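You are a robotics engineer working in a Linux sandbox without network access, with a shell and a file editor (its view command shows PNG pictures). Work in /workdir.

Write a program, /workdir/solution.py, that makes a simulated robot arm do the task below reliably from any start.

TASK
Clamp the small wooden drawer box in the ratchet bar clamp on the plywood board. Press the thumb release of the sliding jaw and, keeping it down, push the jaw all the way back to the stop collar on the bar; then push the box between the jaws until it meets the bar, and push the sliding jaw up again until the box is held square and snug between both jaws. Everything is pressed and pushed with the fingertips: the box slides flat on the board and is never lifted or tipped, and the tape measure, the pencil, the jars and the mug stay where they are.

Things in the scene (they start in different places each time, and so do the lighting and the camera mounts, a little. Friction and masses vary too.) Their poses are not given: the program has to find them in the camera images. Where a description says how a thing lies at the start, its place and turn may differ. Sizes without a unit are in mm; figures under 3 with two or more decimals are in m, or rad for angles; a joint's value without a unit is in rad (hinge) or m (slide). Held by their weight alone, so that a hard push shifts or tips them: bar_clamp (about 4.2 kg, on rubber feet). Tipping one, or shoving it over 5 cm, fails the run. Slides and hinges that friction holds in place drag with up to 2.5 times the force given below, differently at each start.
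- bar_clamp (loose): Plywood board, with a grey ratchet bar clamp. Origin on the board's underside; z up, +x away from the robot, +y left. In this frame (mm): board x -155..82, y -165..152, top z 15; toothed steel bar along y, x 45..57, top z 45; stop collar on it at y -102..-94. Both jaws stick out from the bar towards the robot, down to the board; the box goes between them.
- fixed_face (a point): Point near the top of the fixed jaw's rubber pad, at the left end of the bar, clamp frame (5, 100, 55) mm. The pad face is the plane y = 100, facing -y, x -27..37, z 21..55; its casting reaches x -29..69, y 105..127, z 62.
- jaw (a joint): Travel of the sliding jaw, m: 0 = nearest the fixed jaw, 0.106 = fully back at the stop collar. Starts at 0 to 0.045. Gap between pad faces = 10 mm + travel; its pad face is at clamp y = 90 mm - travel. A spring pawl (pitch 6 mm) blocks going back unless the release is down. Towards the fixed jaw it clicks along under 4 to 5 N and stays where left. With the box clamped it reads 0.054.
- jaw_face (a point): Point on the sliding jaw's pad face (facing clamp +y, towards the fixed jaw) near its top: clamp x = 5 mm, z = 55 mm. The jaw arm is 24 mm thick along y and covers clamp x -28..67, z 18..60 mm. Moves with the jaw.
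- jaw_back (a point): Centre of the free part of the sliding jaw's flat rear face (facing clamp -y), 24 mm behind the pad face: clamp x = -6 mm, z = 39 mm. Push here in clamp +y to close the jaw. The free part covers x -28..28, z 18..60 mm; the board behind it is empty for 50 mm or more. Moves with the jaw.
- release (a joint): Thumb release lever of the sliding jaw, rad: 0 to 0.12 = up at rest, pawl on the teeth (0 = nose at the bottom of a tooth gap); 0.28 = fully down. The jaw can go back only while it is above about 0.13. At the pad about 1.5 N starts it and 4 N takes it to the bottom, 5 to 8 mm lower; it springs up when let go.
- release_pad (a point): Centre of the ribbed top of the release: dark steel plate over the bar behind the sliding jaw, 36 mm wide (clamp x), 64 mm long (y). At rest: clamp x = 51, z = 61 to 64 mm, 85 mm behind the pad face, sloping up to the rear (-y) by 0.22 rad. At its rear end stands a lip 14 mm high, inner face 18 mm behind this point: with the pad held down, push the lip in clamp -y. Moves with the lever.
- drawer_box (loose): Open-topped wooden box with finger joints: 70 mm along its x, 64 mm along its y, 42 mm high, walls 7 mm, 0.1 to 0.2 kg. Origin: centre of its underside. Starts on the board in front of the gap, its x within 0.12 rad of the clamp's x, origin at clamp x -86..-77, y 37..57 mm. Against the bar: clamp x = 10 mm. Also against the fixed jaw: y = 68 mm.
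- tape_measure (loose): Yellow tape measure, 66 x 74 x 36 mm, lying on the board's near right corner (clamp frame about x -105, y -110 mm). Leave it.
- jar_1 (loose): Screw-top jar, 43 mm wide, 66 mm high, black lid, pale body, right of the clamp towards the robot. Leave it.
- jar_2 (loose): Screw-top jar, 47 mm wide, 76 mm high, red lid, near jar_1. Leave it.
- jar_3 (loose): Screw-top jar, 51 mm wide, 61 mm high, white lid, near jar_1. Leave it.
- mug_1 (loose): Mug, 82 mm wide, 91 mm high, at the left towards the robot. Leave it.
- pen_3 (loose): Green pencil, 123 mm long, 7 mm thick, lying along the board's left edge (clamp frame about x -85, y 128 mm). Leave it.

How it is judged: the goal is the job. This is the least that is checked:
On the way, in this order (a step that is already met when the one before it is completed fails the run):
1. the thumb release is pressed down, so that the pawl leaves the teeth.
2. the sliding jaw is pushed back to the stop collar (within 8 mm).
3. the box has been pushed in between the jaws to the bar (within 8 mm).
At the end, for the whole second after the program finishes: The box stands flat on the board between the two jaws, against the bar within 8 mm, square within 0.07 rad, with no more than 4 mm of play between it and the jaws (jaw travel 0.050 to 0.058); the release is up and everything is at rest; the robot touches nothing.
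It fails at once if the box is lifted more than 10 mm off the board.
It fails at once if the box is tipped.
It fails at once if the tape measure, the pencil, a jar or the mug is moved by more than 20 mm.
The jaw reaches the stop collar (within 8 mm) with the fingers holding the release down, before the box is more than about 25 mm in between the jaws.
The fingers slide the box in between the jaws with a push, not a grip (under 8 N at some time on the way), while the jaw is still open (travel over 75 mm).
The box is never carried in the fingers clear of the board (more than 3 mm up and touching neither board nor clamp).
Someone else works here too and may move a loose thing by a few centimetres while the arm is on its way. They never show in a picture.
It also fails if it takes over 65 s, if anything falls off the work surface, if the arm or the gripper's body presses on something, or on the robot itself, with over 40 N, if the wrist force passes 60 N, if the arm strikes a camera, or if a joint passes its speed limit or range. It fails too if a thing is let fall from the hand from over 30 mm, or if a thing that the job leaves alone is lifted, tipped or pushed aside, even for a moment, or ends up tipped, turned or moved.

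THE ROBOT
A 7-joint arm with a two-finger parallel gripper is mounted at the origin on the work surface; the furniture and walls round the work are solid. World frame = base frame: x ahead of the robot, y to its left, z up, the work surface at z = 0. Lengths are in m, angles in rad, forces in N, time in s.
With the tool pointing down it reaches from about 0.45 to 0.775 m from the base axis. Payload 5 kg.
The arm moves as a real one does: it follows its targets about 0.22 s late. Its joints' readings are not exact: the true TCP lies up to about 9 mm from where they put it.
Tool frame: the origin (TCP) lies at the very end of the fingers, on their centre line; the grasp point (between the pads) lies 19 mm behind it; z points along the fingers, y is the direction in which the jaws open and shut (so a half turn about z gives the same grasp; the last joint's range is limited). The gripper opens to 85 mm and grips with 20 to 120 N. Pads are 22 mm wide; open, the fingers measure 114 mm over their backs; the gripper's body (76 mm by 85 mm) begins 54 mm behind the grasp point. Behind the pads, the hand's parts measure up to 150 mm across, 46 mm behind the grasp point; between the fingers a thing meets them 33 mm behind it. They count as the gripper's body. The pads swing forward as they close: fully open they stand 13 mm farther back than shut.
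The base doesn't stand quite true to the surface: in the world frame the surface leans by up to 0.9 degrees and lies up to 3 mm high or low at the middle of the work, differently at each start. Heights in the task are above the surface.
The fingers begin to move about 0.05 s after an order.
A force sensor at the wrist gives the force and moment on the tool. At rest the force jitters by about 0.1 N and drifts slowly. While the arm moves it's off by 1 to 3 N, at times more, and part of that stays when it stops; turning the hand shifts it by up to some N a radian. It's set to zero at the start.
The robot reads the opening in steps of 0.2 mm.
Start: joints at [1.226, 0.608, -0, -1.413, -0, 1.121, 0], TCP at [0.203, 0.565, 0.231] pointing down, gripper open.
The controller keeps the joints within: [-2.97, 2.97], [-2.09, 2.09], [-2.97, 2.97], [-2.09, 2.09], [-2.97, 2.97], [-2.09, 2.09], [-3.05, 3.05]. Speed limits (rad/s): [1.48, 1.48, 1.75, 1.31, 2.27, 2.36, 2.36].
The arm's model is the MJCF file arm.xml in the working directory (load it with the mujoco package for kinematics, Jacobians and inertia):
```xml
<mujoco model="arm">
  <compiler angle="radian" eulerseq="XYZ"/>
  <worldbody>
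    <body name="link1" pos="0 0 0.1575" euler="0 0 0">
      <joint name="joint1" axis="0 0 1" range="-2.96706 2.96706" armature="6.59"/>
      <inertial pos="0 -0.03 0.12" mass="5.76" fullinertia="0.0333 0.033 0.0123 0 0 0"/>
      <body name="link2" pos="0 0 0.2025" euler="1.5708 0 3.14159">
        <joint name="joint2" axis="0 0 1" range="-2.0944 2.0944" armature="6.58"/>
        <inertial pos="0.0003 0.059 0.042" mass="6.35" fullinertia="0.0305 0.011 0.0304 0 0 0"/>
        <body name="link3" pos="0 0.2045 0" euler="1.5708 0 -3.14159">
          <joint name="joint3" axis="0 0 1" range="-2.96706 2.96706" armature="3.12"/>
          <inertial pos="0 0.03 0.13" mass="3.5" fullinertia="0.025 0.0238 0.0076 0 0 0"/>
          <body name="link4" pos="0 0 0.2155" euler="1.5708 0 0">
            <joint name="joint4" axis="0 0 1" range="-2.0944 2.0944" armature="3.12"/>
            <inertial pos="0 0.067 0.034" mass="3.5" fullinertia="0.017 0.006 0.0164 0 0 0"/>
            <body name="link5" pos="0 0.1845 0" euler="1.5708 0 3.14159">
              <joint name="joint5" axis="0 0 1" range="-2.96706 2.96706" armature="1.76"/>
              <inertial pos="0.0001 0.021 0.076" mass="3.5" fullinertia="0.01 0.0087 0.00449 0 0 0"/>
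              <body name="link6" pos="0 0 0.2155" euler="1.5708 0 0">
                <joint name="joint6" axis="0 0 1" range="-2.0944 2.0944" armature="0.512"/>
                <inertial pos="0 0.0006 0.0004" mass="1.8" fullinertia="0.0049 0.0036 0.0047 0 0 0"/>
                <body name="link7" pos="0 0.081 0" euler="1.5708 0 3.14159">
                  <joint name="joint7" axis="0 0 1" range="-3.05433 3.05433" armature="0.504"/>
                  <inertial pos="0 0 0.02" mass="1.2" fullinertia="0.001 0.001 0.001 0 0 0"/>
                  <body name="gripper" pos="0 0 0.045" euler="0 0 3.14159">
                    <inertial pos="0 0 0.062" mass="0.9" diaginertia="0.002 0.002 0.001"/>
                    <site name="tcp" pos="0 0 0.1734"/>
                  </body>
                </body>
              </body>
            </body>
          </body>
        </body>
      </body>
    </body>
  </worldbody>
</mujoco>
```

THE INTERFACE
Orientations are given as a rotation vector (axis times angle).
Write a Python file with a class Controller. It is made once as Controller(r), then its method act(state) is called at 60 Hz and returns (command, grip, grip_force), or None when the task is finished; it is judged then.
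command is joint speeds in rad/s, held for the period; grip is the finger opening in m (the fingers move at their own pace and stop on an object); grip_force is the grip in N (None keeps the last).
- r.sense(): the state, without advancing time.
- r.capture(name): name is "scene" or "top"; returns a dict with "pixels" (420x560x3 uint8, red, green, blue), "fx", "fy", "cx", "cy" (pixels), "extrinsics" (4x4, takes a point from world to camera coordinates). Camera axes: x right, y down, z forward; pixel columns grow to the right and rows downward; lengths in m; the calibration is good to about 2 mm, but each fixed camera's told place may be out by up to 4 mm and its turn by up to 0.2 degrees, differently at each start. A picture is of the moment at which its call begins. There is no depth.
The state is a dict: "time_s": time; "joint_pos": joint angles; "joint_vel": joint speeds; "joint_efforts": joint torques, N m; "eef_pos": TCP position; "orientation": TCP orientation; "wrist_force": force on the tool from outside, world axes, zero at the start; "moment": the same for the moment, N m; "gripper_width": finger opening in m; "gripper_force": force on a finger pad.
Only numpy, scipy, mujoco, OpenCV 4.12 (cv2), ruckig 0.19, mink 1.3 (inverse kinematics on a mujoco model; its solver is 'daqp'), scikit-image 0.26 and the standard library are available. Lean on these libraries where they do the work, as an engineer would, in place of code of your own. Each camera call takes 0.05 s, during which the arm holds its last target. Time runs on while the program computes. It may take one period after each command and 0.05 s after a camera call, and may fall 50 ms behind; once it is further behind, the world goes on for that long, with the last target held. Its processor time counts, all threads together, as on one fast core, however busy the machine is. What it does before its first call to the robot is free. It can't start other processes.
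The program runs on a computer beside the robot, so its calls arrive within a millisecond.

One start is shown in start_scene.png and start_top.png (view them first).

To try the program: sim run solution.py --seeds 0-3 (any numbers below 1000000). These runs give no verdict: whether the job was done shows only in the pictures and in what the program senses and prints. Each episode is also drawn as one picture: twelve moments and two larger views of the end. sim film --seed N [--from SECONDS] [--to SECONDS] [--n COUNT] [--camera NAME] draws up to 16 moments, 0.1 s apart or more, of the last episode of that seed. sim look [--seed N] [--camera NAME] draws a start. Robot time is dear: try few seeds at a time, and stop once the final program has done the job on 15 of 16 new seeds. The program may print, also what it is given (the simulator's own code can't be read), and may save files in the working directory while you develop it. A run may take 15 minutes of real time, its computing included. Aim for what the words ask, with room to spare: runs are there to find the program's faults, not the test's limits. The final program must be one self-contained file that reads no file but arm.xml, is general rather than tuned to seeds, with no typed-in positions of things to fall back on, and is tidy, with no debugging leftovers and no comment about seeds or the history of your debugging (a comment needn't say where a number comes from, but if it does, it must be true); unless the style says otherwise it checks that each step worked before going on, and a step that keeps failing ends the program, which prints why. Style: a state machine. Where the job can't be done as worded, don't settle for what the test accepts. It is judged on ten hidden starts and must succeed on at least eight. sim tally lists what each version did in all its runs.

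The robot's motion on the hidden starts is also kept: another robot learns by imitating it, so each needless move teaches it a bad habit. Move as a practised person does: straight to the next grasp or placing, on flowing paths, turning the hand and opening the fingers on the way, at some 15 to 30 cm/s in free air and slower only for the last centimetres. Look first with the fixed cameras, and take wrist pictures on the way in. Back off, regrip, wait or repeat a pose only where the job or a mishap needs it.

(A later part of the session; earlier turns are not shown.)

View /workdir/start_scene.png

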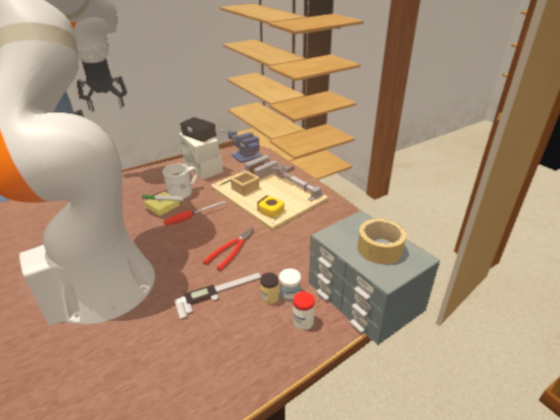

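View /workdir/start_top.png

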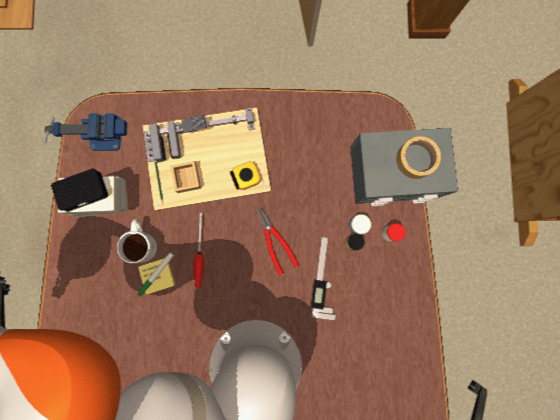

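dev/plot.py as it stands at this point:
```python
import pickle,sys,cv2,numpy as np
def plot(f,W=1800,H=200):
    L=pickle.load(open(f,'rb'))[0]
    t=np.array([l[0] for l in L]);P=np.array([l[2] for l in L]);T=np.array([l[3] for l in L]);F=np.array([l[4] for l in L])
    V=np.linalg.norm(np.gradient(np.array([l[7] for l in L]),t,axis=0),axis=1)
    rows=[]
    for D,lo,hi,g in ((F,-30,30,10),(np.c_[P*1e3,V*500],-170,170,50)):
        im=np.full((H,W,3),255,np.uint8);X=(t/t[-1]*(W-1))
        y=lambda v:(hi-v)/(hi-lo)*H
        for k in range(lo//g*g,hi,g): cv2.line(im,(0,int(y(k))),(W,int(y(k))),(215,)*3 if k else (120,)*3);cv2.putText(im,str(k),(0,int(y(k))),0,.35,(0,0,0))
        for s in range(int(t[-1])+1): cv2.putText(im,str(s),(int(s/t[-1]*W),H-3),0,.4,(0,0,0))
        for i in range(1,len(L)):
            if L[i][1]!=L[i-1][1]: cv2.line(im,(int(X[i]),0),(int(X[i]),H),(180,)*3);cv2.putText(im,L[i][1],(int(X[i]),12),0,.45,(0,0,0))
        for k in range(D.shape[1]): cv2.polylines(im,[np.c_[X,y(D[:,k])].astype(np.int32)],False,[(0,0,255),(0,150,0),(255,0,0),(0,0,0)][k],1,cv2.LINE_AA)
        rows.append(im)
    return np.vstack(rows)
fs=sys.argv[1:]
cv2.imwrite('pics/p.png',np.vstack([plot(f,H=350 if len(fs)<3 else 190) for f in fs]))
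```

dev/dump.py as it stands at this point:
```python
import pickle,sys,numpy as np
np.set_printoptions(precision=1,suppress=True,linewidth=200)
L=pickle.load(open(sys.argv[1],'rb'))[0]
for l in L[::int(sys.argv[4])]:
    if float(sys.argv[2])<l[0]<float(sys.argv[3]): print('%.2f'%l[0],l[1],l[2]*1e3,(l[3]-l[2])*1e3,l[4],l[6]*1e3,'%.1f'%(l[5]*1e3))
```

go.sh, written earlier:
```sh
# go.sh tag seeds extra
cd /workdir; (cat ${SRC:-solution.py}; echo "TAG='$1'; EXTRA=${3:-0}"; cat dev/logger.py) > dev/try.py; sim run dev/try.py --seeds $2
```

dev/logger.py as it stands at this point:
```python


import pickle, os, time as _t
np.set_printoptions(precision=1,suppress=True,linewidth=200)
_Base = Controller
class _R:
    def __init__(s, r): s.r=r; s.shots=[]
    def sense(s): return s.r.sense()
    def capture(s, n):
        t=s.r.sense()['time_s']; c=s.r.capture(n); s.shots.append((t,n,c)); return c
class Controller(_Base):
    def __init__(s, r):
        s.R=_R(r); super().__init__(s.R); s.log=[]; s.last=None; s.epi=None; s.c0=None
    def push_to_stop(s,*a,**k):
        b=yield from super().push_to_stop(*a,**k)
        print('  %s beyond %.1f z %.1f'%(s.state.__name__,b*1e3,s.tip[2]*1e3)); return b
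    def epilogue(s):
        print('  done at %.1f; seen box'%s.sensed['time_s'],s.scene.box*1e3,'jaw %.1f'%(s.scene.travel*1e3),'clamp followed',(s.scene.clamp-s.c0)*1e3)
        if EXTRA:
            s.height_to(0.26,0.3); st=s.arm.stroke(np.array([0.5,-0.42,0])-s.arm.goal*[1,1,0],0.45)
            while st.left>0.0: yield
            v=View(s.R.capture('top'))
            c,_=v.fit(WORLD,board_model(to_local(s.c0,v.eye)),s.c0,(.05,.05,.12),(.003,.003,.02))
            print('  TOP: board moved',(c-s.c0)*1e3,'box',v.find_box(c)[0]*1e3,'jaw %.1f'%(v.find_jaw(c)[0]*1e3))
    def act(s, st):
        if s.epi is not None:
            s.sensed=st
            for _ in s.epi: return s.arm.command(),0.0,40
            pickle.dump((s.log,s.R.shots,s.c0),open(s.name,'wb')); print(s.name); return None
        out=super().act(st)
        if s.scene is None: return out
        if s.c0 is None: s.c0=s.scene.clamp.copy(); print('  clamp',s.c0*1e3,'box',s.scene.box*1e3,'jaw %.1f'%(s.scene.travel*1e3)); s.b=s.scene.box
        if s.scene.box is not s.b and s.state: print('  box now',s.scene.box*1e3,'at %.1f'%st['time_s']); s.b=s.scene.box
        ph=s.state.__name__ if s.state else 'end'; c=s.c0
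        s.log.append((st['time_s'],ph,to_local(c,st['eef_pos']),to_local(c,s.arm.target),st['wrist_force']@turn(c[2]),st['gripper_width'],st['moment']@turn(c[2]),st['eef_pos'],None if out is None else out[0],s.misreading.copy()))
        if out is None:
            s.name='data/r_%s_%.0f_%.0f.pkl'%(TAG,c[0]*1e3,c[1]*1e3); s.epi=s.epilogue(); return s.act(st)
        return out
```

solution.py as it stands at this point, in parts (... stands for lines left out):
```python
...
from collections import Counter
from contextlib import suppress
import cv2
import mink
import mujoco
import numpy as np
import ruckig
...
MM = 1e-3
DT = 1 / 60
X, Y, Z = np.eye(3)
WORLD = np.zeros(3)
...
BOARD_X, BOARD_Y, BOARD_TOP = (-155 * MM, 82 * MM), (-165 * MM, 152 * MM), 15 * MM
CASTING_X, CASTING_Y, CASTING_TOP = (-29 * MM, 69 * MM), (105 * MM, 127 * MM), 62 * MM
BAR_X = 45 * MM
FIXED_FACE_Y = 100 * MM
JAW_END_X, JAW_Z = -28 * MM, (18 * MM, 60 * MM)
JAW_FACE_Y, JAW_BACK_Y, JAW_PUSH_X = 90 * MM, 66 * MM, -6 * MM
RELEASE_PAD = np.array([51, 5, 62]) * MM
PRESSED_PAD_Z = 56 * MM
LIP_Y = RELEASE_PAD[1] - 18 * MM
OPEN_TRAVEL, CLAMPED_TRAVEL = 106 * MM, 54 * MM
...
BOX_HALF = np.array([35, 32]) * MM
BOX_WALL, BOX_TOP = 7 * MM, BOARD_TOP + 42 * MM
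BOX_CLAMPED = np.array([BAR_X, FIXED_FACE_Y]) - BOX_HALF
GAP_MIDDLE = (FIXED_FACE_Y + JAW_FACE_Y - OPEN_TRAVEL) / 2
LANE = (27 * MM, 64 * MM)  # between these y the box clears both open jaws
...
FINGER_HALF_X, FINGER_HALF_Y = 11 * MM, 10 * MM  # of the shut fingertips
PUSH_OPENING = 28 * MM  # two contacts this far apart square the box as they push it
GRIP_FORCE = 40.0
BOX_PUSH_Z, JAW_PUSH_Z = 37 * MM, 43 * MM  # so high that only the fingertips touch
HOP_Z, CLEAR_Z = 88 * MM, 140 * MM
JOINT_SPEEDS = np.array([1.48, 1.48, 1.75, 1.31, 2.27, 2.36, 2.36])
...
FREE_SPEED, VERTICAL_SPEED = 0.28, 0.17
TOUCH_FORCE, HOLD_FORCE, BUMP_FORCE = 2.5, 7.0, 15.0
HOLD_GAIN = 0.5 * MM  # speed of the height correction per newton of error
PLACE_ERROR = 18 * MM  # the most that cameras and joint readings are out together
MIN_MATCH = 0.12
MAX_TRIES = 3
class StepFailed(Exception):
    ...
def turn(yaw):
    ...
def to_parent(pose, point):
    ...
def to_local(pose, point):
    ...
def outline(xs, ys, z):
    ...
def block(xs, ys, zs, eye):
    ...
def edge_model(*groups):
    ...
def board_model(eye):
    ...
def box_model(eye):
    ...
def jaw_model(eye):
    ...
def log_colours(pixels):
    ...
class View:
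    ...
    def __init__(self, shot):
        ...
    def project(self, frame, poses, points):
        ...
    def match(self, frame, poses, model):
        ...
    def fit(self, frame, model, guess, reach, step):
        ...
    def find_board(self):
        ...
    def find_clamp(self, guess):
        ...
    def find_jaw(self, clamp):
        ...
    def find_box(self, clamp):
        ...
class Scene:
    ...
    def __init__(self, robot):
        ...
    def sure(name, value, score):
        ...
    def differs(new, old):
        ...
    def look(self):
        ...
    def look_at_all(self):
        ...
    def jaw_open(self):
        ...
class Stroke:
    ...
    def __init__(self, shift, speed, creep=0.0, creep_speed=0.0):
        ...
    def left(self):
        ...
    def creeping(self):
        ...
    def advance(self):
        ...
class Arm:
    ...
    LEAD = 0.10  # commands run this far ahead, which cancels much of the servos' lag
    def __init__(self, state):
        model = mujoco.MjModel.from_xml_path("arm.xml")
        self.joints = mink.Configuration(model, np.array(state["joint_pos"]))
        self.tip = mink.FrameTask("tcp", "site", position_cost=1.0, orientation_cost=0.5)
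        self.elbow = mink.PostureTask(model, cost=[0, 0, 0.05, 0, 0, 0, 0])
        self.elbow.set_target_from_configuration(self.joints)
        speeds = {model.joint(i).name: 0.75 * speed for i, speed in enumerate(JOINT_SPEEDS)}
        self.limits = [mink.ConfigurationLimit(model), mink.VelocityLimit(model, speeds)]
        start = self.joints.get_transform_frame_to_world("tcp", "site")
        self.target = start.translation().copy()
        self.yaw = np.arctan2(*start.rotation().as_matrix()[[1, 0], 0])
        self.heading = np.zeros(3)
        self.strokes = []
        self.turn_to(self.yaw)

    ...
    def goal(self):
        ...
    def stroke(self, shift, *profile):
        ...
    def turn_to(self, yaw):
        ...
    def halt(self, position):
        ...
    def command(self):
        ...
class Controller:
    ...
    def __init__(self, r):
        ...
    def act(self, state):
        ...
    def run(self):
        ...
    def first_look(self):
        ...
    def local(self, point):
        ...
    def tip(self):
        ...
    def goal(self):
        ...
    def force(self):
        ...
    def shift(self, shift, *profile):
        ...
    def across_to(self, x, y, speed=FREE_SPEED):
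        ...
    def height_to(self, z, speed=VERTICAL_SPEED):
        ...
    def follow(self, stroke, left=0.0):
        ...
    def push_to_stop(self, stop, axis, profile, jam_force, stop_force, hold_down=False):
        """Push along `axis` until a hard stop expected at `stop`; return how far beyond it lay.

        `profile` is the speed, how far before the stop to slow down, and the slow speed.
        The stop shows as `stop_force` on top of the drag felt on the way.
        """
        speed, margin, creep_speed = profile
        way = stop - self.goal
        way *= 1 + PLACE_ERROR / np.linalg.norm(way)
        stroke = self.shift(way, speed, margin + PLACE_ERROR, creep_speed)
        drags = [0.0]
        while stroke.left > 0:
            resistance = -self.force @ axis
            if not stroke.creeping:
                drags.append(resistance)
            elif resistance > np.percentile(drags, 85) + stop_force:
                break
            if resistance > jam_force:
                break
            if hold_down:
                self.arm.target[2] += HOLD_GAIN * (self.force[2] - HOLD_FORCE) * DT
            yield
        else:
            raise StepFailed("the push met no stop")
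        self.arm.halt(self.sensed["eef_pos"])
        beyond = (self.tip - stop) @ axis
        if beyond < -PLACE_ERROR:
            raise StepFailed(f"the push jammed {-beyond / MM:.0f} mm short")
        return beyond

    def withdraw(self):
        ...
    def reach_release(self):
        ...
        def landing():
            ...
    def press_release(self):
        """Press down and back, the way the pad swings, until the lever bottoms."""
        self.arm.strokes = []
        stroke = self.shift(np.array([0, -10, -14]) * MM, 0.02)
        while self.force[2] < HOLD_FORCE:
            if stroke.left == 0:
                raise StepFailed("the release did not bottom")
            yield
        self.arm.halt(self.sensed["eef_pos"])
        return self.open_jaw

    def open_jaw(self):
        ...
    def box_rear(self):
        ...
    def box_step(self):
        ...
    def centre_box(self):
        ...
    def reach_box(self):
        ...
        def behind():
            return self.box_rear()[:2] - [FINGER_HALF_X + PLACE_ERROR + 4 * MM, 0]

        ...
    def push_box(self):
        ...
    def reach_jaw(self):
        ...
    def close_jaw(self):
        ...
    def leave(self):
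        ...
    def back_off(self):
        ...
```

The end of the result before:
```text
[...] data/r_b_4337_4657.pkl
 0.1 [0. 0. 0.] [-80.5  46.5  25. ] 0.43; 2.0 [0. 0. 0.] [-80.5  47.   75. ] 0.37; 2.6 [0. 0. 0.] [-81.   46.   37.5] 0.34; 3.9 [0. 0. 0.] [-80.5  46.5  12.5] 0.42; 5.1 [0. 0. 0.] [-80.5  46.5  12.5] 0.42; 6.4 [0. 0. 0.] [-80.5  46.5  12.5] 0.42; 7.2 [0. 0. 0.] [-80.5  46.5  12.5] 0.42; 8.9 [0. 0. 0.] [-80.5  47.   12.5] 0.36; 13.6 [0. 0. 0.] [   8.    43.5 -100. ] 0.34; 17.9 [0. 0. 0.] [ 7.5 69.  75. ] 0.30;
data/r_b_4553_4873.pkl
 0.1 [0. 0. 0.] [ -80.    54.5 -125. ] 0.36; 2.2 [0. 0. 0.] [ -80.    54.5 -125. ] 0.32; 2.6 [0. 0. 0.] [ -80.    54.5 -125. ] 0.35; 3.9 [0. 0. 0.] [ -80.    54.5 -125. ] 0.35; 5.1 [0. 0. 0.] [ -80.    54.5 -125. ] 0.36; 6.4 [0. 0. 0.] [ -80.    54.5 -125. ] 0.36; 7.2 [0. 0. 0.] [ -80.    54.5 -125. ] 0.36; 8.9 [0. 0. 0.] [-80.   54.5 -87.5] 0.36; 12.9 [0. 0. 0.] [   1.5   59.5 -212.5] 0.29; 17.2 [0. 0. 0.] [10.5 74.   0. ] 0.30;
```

```bash
cd /workdir; sh dev/go.sh c 5-8 1; python3 dev/plot.py data/r_c*
```

View /workdir/pics/p.png

```text
seed 5: ran (19.9 s, 0.05 s of it while the program computed)
  peaks (forces smoothed over 0.04 s; joint_speed as a share of its limit): {'wrist_N': 21.58, 'joint_speed': 0.59}
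  printed:
      clamp [554.9 -21.8 -82.3] box [ -86.   45. -125.] jaw 14.8
      open_jaw beyond 3.2 z 58.5
    push_box: the push jammed 114 mm short; trying again.
      push_box beyond 6.4 z 37.0
      close_jaw beyond 0.0 z 43.2
    The box is clamped.
      done at 17.0; seen box [ 8.5 70.   0. ] jaw 53.0 clamp followed [0. 0. 0.]
      TOP: board moved [0. 0. 0.] box [ 10.5  68.  -12.5] jaw 52.0
    data/r_c_555_-22.pkl
seed 6: ran (18.2 s, 0.05 s of it while the program computed)
  peaks (forces smoothed over 0.04 s; joint_speed as a share of its limit): {'wrist_N': 20.25, 'joint_speed': 0.67}
  printed:
      clamp [630.1 -12.3 -44.1] box [-77.5  51.  -50. ] jaw 1.7
      open_jaw beyond 2.5 z 61.1
      push_box beyond 4.5 z 37.0
      close_jaw beyond 0.2 z 43.1
    The box is clamped.
      done at 15.2; seen box [ 8.5 70.5  0. ] jaw 53.5 clamp followed [0. 0. 0.]
      TOP: board moved [0. 0. 0.] box [ 10.5  69.  -12.5] jaw 51.8
    data/r_c_630_-12.pkl
seed 7: ran (17.92 s)
  peaks (forces smoothed over 0.04 s; joint_speed as a share of its limit): {'wrist_N': 21.77, 'joint_speed': 0.69}
  printed:
      clamp [ 638.   -69.2 -179.9] box [-78.5  38.5  87.5] jaw 13.7
      open_jaw beyond 4.9 z 62.6
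      push_box beyond 2.8 z 37.0
      close_jaw beyond 0.1 z 43.3
    The box is clamped.
      done at 15.1; seen box [  9.5  70.5 -12.5] jaw 54.8 clamp followed [0. 0. 0.]
      TOP: board moved [0.  0.4 0. ] box [ 10.  68. -25.] jaw 52.2
    data/r_c_638_-69.pkl
seed 8: ran (18.12 s)
  peaks (forces smoothed over 0.04 s; joint_speed as a share of its limit): {'wrist_N': 23.49, 'joint_speed': 0.55}
  printed:
      clamp [570.2  74.8 -13.1] box [-81.5  54.  112.5] jaw 10.2
      open_jaw beyond 2.1 z 59.4
      push_box beyond 6.5 z 37.0
      close_jaw beyond 0.4 z 43.0
    The box is clamped.
      done at 15.0; seen box [ 7.5 70.  50. ] jaw 53.8 clamp followed [0. 0. 0.]
      TOP: board moved [0. 0. 0.] box [ 10.5  69.  -12.5] jaw 53.0
    data/r_c_570_75.pkl
seed 5 drawn, picture: /workdir/pics/film_23_5.png
seed 6 drawn, picture: /workdir/pics/film_23_6.png
seed 7 drawn, picture: /workdir/pics/film_23_7.png
seed 8 drawn, picture: /workdir/pics/film_23_8.png
4 run
```

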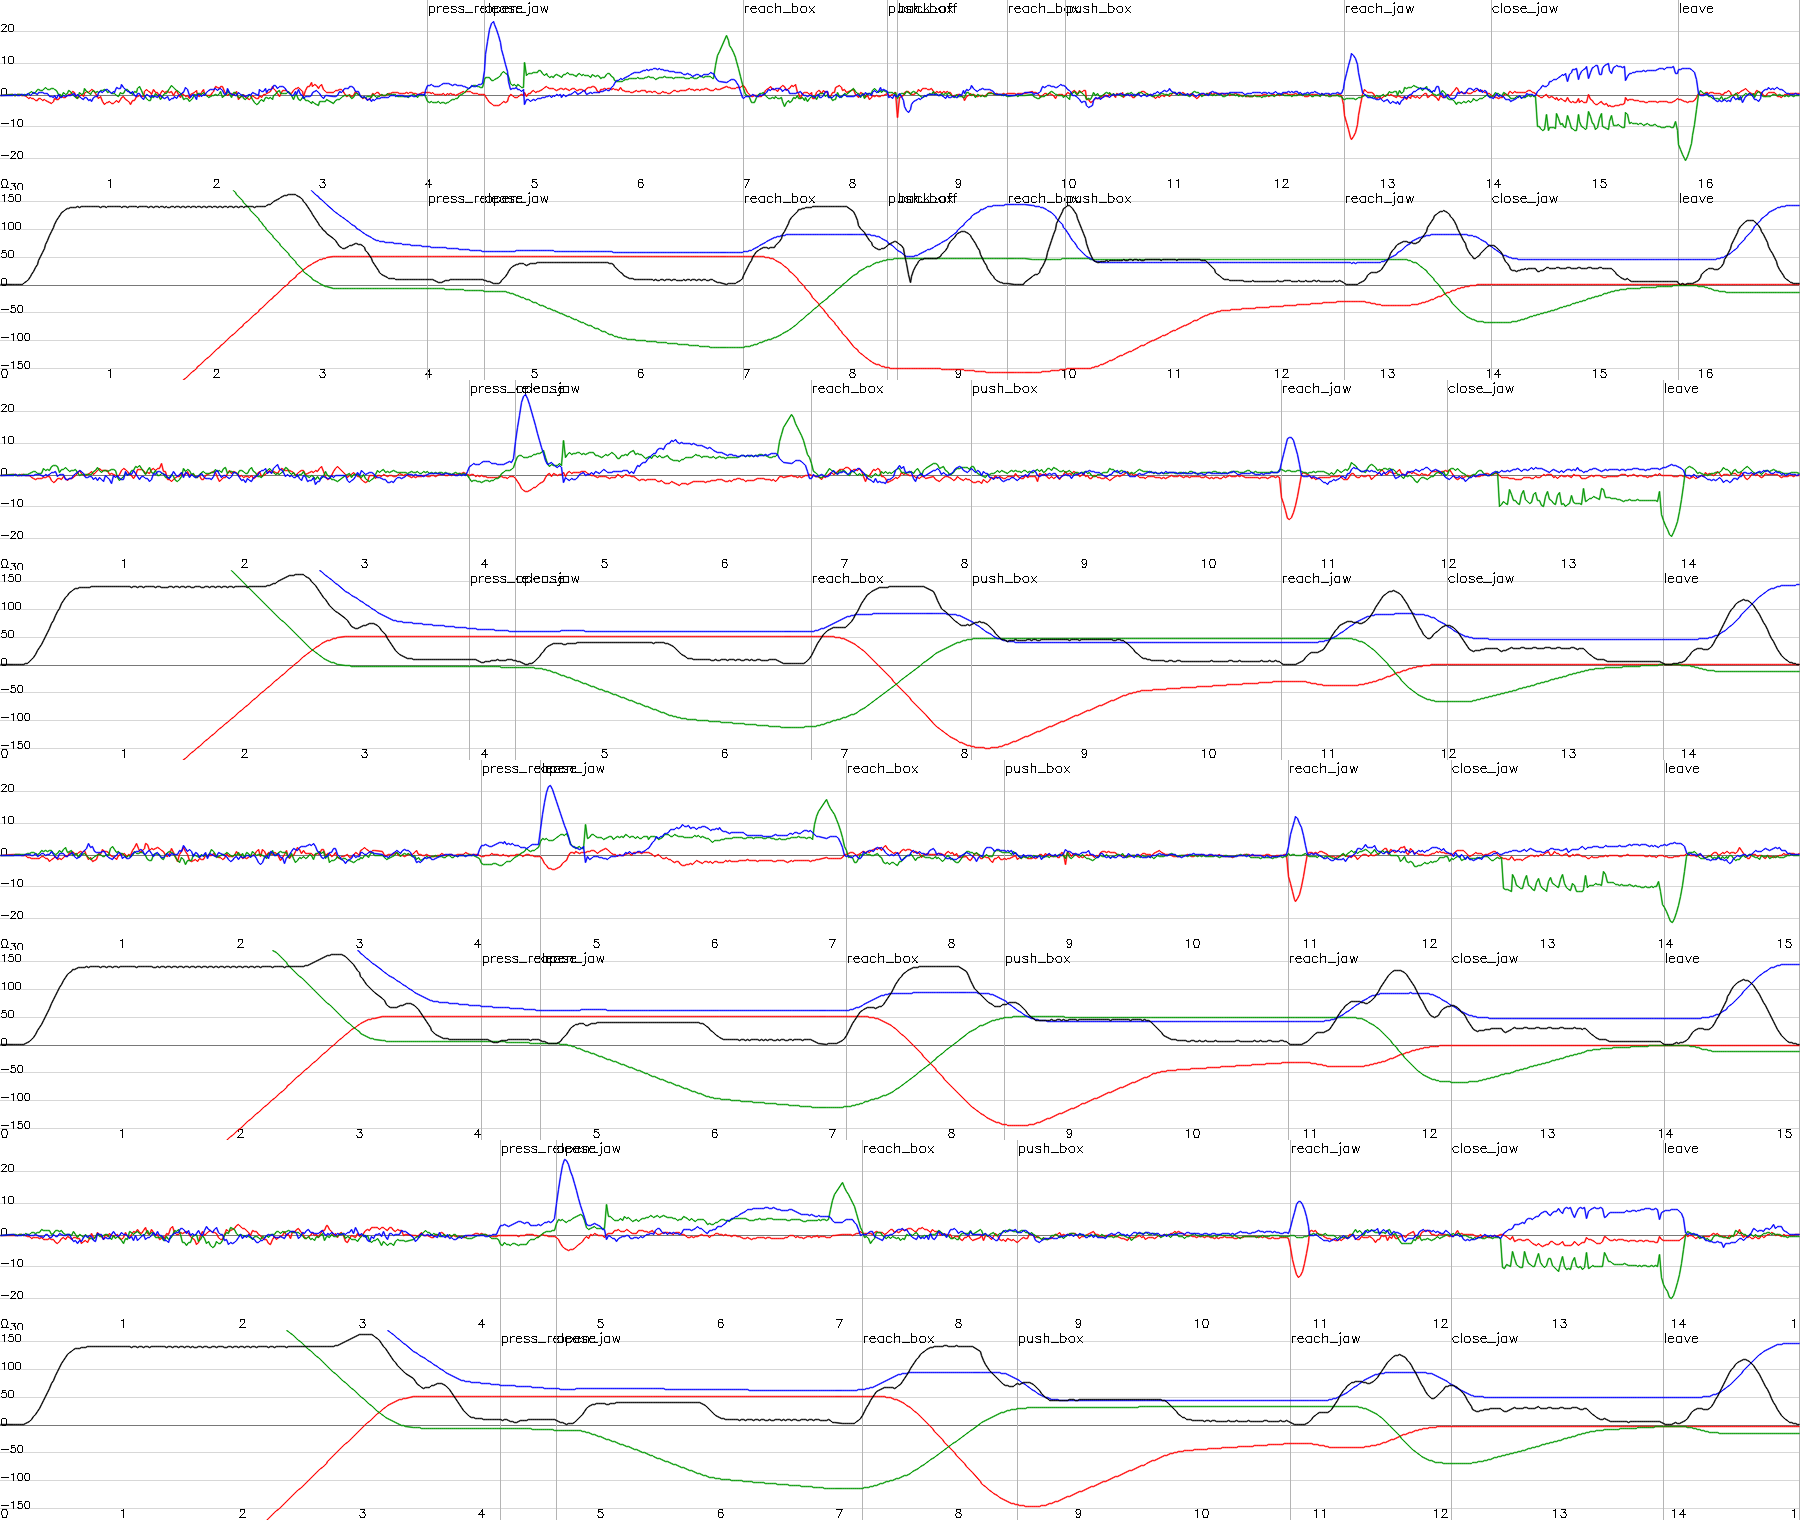

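```bash
cd /workdir; python3 dev/dump.py data/r_c_555_-22.pkl 8.15 8.75 1; python3 dev/dump.py data/r_c_555_-22.pkl 4.3 6.0 4; sim film --seed 5 --from 8.1 --to 8.7 --n 4 --camera scene
```

View /workdir/pics/film_23_5.png

```text
8.17 reach_box [-129.9   30.7   90.3] [-14.6   9.   -3.8] [-0.6 -0.3  0.8] [-7.1 27.6 -3. ] 27.9
8.18 reach_box [-132.4   32.4   90.1] [-14.    8.6  -5. ] [-0.   0.4  0.1] [-12.1  31.  -11.2] 27.9
8.20 reach_box [-134.6   34.    89.9] [-13.3   8.1  -6.4] [-1.3  0.4  0.3] [-0.2 43.9 -9.5] 27.9
8.22 reach_box [-136.7   35.5   89.5] [-12.6   7.5  -7.9] [-0.8  0.4 -0.1] [ -8.8  43.9 -10.5] 27.9
8.23 reach_box [-138.5   37.    88.9] [-11.9   6.9  -9.4] [-0.3  1.3  0.7] [ 15.   42.1 -21.8] 27.9
8.25 reach_box [-140.2   38.4   88.2] [-11.2   6.2 -11. ] [-0.3  1.9  1.3] [ 25.   39.3 -18.1] 27.9
8.27 reach_box [-141.8   39.6   87.2] [-10.4   5.4 -12.5] [-0.2  1.5  0.8] [ 8.7 47.  -6.6] 27.9
8.28 reach_box [-143.1   40.8   86.1] [ -9.6   4.6 -14. ] [-0.6  0.8  1.2] [ 6.5 35.6 -6.2] 27.9
8.30 reach_box [-144.3   41.9   84.7] [ -8.8   3.8 -15.3] [-0.4  1.5  2.2] [21.6 25.3 -8.7] 27.9
8.32 reach_box [-145.4   42.9   83.1] [ -8.    3.1 -16.3] [-0.3  0.7  1.4] [ 22.8  32.7 -15.6] 27.9
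8.33 reach_box [-146.3   43.8   81.3] [ -7.3   2.3 -17.3] [-0.1  1.4  1.8] [ 28.5  17.6 -10.9] 27.9
8.35 reach_box [-147.1   44.5   79.4] [ -6.6   1.6 -18.1] [0.1 1.2 1.4] [ 22.9   3.6 -21.1] 27.9
8.37 push_box [-147.8   45.1   77.2] [ -6.    1.  -18.6] [0.5 0.8 1. ] [ 21.8  -3.1 -10.9] 27.9
8.38 push_box [-148.3   45.7   75. ] [ -5.4   0.5 -19. ] [-0.3  0.7 -0.8] [18.7  4.4 -6.1] 27.9
8.40 push_box [-148.8   46.    72.6] [ -4.8   0.1 -19.1] [-0.2  0.8 -0.6] [ 32.7 -10.5 -20.2] 27.9
8.42 push_box [-149.2   46.3   70.1] [ -4.2  -0.2 -18.9] [ 0.1  0.7 -1. ] [ 15.8   0.8 -11.3] 27.9
8.43 push_box [-149.5   46.5   67.5] [ -3.5  -0.4 -18.6] [0.9 0.2 0.1] [ 10.7 -11.6 -16. ] 27.9
8.45 push_box [-149.8   46.7   65. ] [ -2.8  -0.5 -18. ] [ 0.8  0.9 -0.5] [  8.6 -26.6 -13.8] 27.9
8.47 back_off [-150.    46.8   62.4] [-6.  -0.6 -1.5] [-7.1 -1.2 -0.3] [-112.6  565.7   -9.5] 27.9
8.48 back_off [-149.9   46.8   60. ] [-6.1 -0.7  1. ] [-0.8  0.2  0.5] [-13.8  56.9 -11.4] 27.9
8.50 back_off [-149.6   46.9   57.6] [-6.4 -0.8  3.4] [-0.3  0.4 -0.5] [-12.2 -19.3  -6.8] 27.9
8.52 back_off [-149.5   47.    55.3] [-6.6 -0.8  5.9] [-0.   0.5 -1.8] [-11.8 -75.  -10.6] 27.9
8.53 back_off [-149.4   47.    53.3] [-6.8 -0.8  8.3] [ 0.9  0.1 -3.8] [-22.5 -66.8  -5.5] 27.9
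8.55 back_off [-149.5   46.9   51.7] [-6.8 -0.7 10.4] [ 1.2  1.1 -5. ] [-18.8 -39.9 -18.7] 27.9
8.57 back_off [-149.7   46.9   50.8] [-6.8 -0.8 11.9] [ 1.   0.7 -5.5] [-24.4 -21.6 -11. ] 27.9
8.58 back_off [-149.8   46.9   50.4] [-6.8 -0.8 13. ] [ 0.4  0.2 -4.7] [-26.1 -11.8 -18.1] 27.9
8.60 back_off [-150.    46.9   50.7] [-6.9 -0.8 13.7] [ 0.2  0.6 -2.9] [-24.8 -17.4  -9.7] 27.9
8.62 back_off [-150.    47.    51.4] [-7.1 -0.8 13.9] [ 0.2  1.  -2.2] [-21.2 -30.1 -11.8] 27.9
8.63 back_off [-150.    47.    52.4] [-7.4 -0.8 13.9] [ 0.4  0.8 -1.7] [-24.9 -29.1 -12.7] 27.9
8.65 back_off [-149.9   47.1   53.6] [-7.7 -0.9 13.8] [ 1.1  0.4 -1.5] [-28.7 -48.9 -20.7] 27.9
8.67 back_off [-149.9   47.1   55. ] [-7.9 -0.9 13.5] [ 1.7  0.3 -1.2] [-20.3 -34.3 -15.9] 27.9
8.68 back_off [-149.9   47.2   56.4] [-8.2 -1.  13.2] [ 1.2 -0.5 -1.5] [-32.2 -36.2 -10.5] 27.9
8.70 back_off [-149.9   47.2   58. ] [-8.5 -1.  12.9] [ 2.1 -0.8 -0.8] [-14.7 -39.5 -16.7] 27.9
8.72 back_off [-149.9   47.3   59.5] [-8.6 -1.1 12.6] [ 2.2 -0.5 -0.2] [-17.8 -38.2  -4.1] 27.9
8.73 back_off [-149.9   47.3   61.1] [-8.8 -1.1 12.3] [ 2.2 -0.2 -0.4] [-18.7 -37.9  -9.5] 27.9
4.35 press_release [51.1 -8.6 63.9] [-0.1 -1.4 -2.1] [0.8 0.2 2.9] [ -5.8 -42.6  -3.7] 0.0
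4.42 press_release [51.1 -9.3 62.9] [-0.1 -1.5 -2.1] [1.  2.1 2.1] [387.5 -81.1 -11.9] -0.0
4.48 press_release [51.1 -9.9 61.8] [-0.1 -1.6 -2.1] [0.4 2.9 2.8] [588.1 -58.4 -14.1] 0.0
4.55 press_release [ 51.1 -10.6  60.7] [-0.1 -1.7 -2.2] [0.1 2.3 3.5] [561.3 -42.8 -14.1] 0.0
4.62 open_jaw [ 51.2 -11.2  59.9] [-0.2 -0.   0.9] [-2.4  5.5 20.7] [1259.9  692.8   -5.6] 0.0
4.68 open_jaw [ 51.3 -11.5  59.9] [-0.3 -2.1  1.4] [-3.4  5.2 20.5] [1251.9  851.6   -1. ] 0.0
4.75 open_jaw [ 51.2 -12.1  60.3] [-0.2 -6.3  1.3] [-2.2  7.3 12. ] [1365.3  539.5   -7. ] 0.0
4.82 open_jaw [ 51.2 -14.7  60.6] [-0.2 -9.   0.9] [0.  3.6 1.7] [545.3 -38.7 -11.2] 0.0
4.88 open_jaw [ 51.2 -19.3  61. ] [-0.2 -9.7  0.4] [-0.7  3.2  1.8] [418.4 -29.9 -12.9] 0.0
4.95 open_jaw [ 51.2 -24.4  61.2] [ -0.2 -10.   -0.1] [ 0.8 10.4 -2.9] [2281.8 -191.4  -26.9] -0.0
5.02 open_jaw [ 51.1 -29.3  61.3] [ -0.1 -10.4  -0.4] [ 1.   6.8 -1.7] [1238.1 -207.8  -20.9] -0.0
5.08 open_jaw [ 51.1 -34.6  61.2] [ -0.1 -10.5  -0.6] [ 1.2  7.6 -1.2] [1265.7 -218.8  -14.7] -0.0
5.15 open_jaw [ 51.2 -39.9  61.1] [ -0.2 -10.5  -0.7] [ 2.6  6.9 -0.4] [1267.4 -253.2  -15.2] -0.0
5.22 open_jaw [ 51.2 -45.2  60.9] [ -0.2 -10.5  -0.8] [ 2.   5.7 -0.2] [1273.9 -270.   -14.1] -0.0
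5.28 open_jaw [ 51.2 -50.5  60.7] [ -0.2 -10.5  -0.8] [1.9 5.9 0. ] [1292.7 -289.3  -14.7] -0.0
5.35 open_jaw [ 51.2 -55.8  60.5] [ -0.2 -10.6  -0.9] [ 1.7  7.2 -0.3] [1313.3 -291.6  -15.6] -0.0
5.42 open_jaw [ 51.2 -61.2  60.2] [ -0.2 -10.5  -0.9] [2.2 6.2 1. ] [1343.1 -286.5  -22.6] -0.0
5.48 open_jaw [ 51.2 -66.5  60. ] [ -0.2 -10.6  -0.8] [1.8 6.2 0.8] [1325.6 -296.4  -16.3] -0.0
5.55 open_jaw [ 51.3 -71.8  59.8] [ -0.3 -10.5  -0.8] [2.4 6.1 0.6] [1350.8 -309.5  -28.3] -0.0
5.62 open_jaw [ 51.3 -77.2  59.6] [ -0.3 -10.6  -0.8] [2.2 6.  0.7] [1330.5 -315.4  -22.8] -0.0
5.68 open_jaw [ 51.3 -82.5  59.3] [ -0.3 -10.4  -0.8] [1.8 5.5 1.1] [1385.9 -316.   -20.7] -0.0
5.75 open_jaw [ 51.2 -87.8  59.1] [-0.2 -8.6 -0.7] [1.9 6.8 1.5] [1299.7 -329.6  -13.9] -0.0
5.82 open_jaw [ 51.3 -92.5  59. ] [-0.3 -5.4 -0.7] [1.7 4.4 4.6] [1214.4 -299.1  -18.7] -0.0
5.88 open_jaw [ 51.3 -95.7  58.8] [-0.3 -3.5 -0.6] [1.3 4.5 5.3] [1201.4 -268.5  -26.7] -0.0
5.95 open_jaw [ 51.3 -97.4  58.7] [-0.3 -2.9 -0.5] [0.9 5.2 6.4] [1234.6 -219.8  -29.5] 0.0
picture: /workdir/pics/part_1_5.png
```

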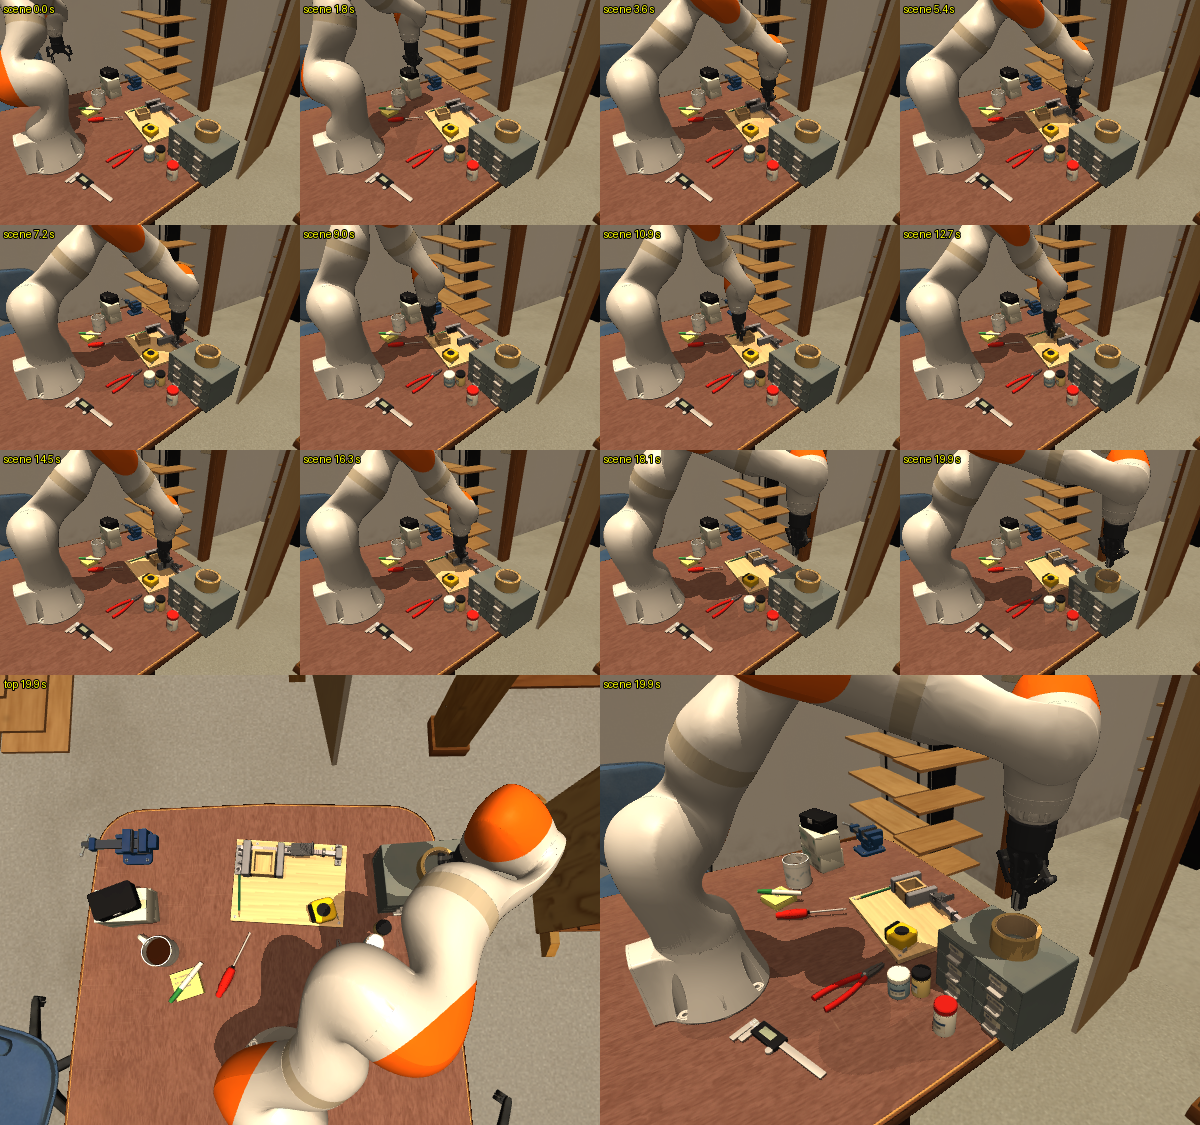

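```bash
cd /workdir; python3 - <<'E'
s=open('solution.py').read()
def rep(a,b):
    global s
    assert s.count(a)==1,a
    s=s.replace(a,b)
rep('''        self.tip = mink.FrameTask("tcp", "site", position_cost=1.0, orientation_cost=0.5)
        self.elbow = mink.PostureTask(model, cost=[0, 0, 0.05, 0, 0, 0, 0])''','''        # Position outweighs tilt: near the base, where the elbow runs out, the hand leans a little.
        self.tip = mink.FrameTask("tcp", "site", position_cost=10.0, orientation_cost=0.5)
        self.elbow = mink.PostureTask(model, cost=[0, 0, 0.5, 0, 0, 0, 0])''')
rep('''        self.limits = [mink.ConfigurationLimit(model), mink.VelocityLimit(model, speeds)]''','''        self.limits = [mink.ConfigurationLimit(model, gain=0.15, min_distance_from_limits=0.06),
                       mink.VelocityLimit(model, speeds)]''')
rep("[FINGER_HALF_X + PLACE_ERROR + 4 * MM, 0]","[FINGER_HALF_X + PLACE_ERROR, 0]")
rep('''        drags = [0.0]
        while stroke.left > 0:
            resistance = -self.force @ axis
''','''        drags, resistance = [0.0], 0.0
        while stroke.left > 0:
            before, resistance = resistance, -self.force @ axis
''')
rep("if resistance > jam_force:","if min(before, resistance) > jam_force:")
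rep("HOLD_GAIN * (self.force[2] - HOLD_FORCE) * DT","HOLD_GAIN * min(self.force[2] - HOLD_FORCE, 5.0) * DT")
rep("np.array([0, -10, -14]) * MM, 0.02)","np.array([0, -10, -14]) * MM, 0.017)")
open('solution.py','w').write(s)
s=open('dev/logger.py').read()
s=s.replace("s.misreading.copy()))","s.misreading.copy(),st['joint_pos'],st['orientation']))").replace("        if EXTRA:\n","        Q=np.array([l[10] for l in s.log]); print('  |q4| max %.3f'%np.abs(Q[:,3]).max(),'tilt max %.3f'%max(np.arccos(min(1,-cv2.Rodrigues(np.array(l[11]))[0][2,2])) for l in s.log))\n        if EXTRA:\n")
open('dev/logger.py','w').write(s)
E
cat > dev/fault.py <<'E'

_Plain = Controller
class Controller(_Plain):
    did=False
    def first_look(s):
        sc=super().first_look()
        if 'err' in FAULT: sc.clamp=sc.clamp+np.append((turn(sc.clamp[2])@np.array(FAULT['err'])*MM)[:2],0)
        if 'stale' in FAULT:
            d=np.array(FAULT['stale'])*MM; sc.clamp=sc.clamp+d; sc.side_clamp=sc.side_clamp+d
        return sc
    def open_jaw(s):
        nxt=yield from super().open_jaw()
        if 'box' in FAULT and not s.did:
            s.did=True; x,y,_=s.scene.box; ty=FAULT['box']*MM
            yield from s.follow(s.across_to(x,y)); yield from s.follow(s.height_to(JAW_PUSH_Z))
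            yield from s.follow(s.across_to(x+FAULT.get('dx',0)*MM,ty+np.sign(ty-y)*.015,.05)); s.across_to(x,ty)
            yield from s.follow(s.height_to(HOP_Z)); yield from s.follow(s.across_to(.05,-.1))
            return s.reach_box
        return nxt
E
cat > dev/fgo.sh <<'E'
cd /workdir; (cat solution.py; echo "FAULT=$3"; cat dev/fault.py) > dev/f.py; SRC=dev/f.py sh dev/go.sh $1 $2 1 | grep -v -e drawn -e '^[0-9]* run'
E
sh dev/fgo.sh d1 5 "dict(box=80)"; sh dev/fgo.sh d2 6 "dict(box=14,stale=(20,-25,30))"; sh dev/fgo.sh d3 8 "dict(err=(0,-17,0))";  sh dev/fgo.sh d4 1 "dict(err=(-8,6,0))"; python3 dev/plot.py data/r_d*
```

View /workdir/pics/p.png

```text
seed 5: ran (26.02 s, 0.06 s of it while the program computed)
  peaks (forces smoothed over 0.04 s; joint_speed as a share of its limit): {'wrist_N': 22.01, 'joint_speed': 0.58}
  printed:
      clamp [554.9 -21.8 -82.3] box [ -86.   45. -125.] jaw 14.8
      open_jaw beyond 3.2 z 58.5
      box now [-85.5  80.5 -87.5] at 12.8
      box now [-90.  36.  25.] at 15.4
      push_box beyond 6.5 z 37.0
      close_jaw beyond 0.1 z 43.2
    The box is clamped.
      done at 23.1; seen box [ 8.  69.5  0. ] jaw 53.0 clamp followed [0. 0. 0.]
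      |q4| max 2.034 tilt max 0.089
      TOP: board moved [0. 0. 0.] box [ 10.   68.  -12.5] jaw 52.0
    data/r_d1_555_-22.pkl
seed 6: ran (25.84 s, 0.06 s of it while the program computed)
  peaks (forces smoothed over 0.04 s; joint_speed as a share of its limit): {'wrist_N': 20.5, 'joint_speed': 0.66}
  printed:
      clamp [650.1 -37.3 -14.1] box [-77.5  51.  -50. ] jaw 1.7
      open_jaw beyond 3.1 z 61.1
      box now [-78.    9.5  50. ] at 12.9
      box now [-78.5  42.  -25. ] at 15.5
      push_box beyond 4.3 z 37.0
      close_jaw beyond 0.2 z 43.1
    The box is clamped.
      done at 22.8; seen box [ 9. 70.  0.] jaw 54.2 clamp followed [-20.6  25.6 -30. ]
      |q4| max 1.858 tilt max 0.002
      TOP: board moved [-19.9  25.1 -30. ] box [ 10.5  68.5 -12.5] jaw 52.0
    data/r_d2_650_-37.pkl
seed 8: stopped at 25.17 s: the force at the wrist passed 60 N (25.17 s)
  peaks (forces smoothed over 0.04 s; joint_speed as a share of its limit): {'wrist_N': 77.23, 'joint_speed': 0.58}
  printed:
      clamp [570.   57.8 -13.1] box [-81.5  54.  112.5] jaw 10.2
      open_jaw beyond -8.0 z 64.9
    open_jaw: the hand bumped into something; trying again.
      push_box beyond 6.5 z 37.0
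      close_jaw beyond 7.7 z 43.0
    close_jaw: the jaw stopped at 46 mm; trying again.
      box now [ 7.5 70.  25. ] at 15.8
      open_jaw beyond -7.2 z 50.4
    open_jaw: the hand bumped into something; trying again.
    centre_box: the box is still out of line; trying again.
    centre_box: the hand bumped into something; trying again.
seed 1: ran (23.42 s, 0.05 s of it while the program computed)
  peaks (forces smoothed over 0.04 s; joint_speed as a share of its limit): {'wrist_N': 18.07, 'joint_speed': 0.65}
  printed:
      clamp [580.3  82.2 160.1] box [-84.   47.5 -25. ] jaw 4.5
      open_jaw beyond 14.3 z 58.2
    push_box: the push met no stop; trying again.
      box now [  6.5  48.  -25. ] at 13.1
      push_box beyond 16.4 z 37.0
      close_jaw beyond -0.1 z 43.1
    The box is clamped.
      done at 20.2; seen box [  5.5  72.  -37.5] jaw 52.2 clamp followed [0. 0. 0.]
      |q4| max 2.012 tilt max 0.003
      TOP: board moved [ 9.  -4.9  0. ] box [11.  68.5  0. ] jaw 51.2
    data/r_d4_580_82.pkl
```

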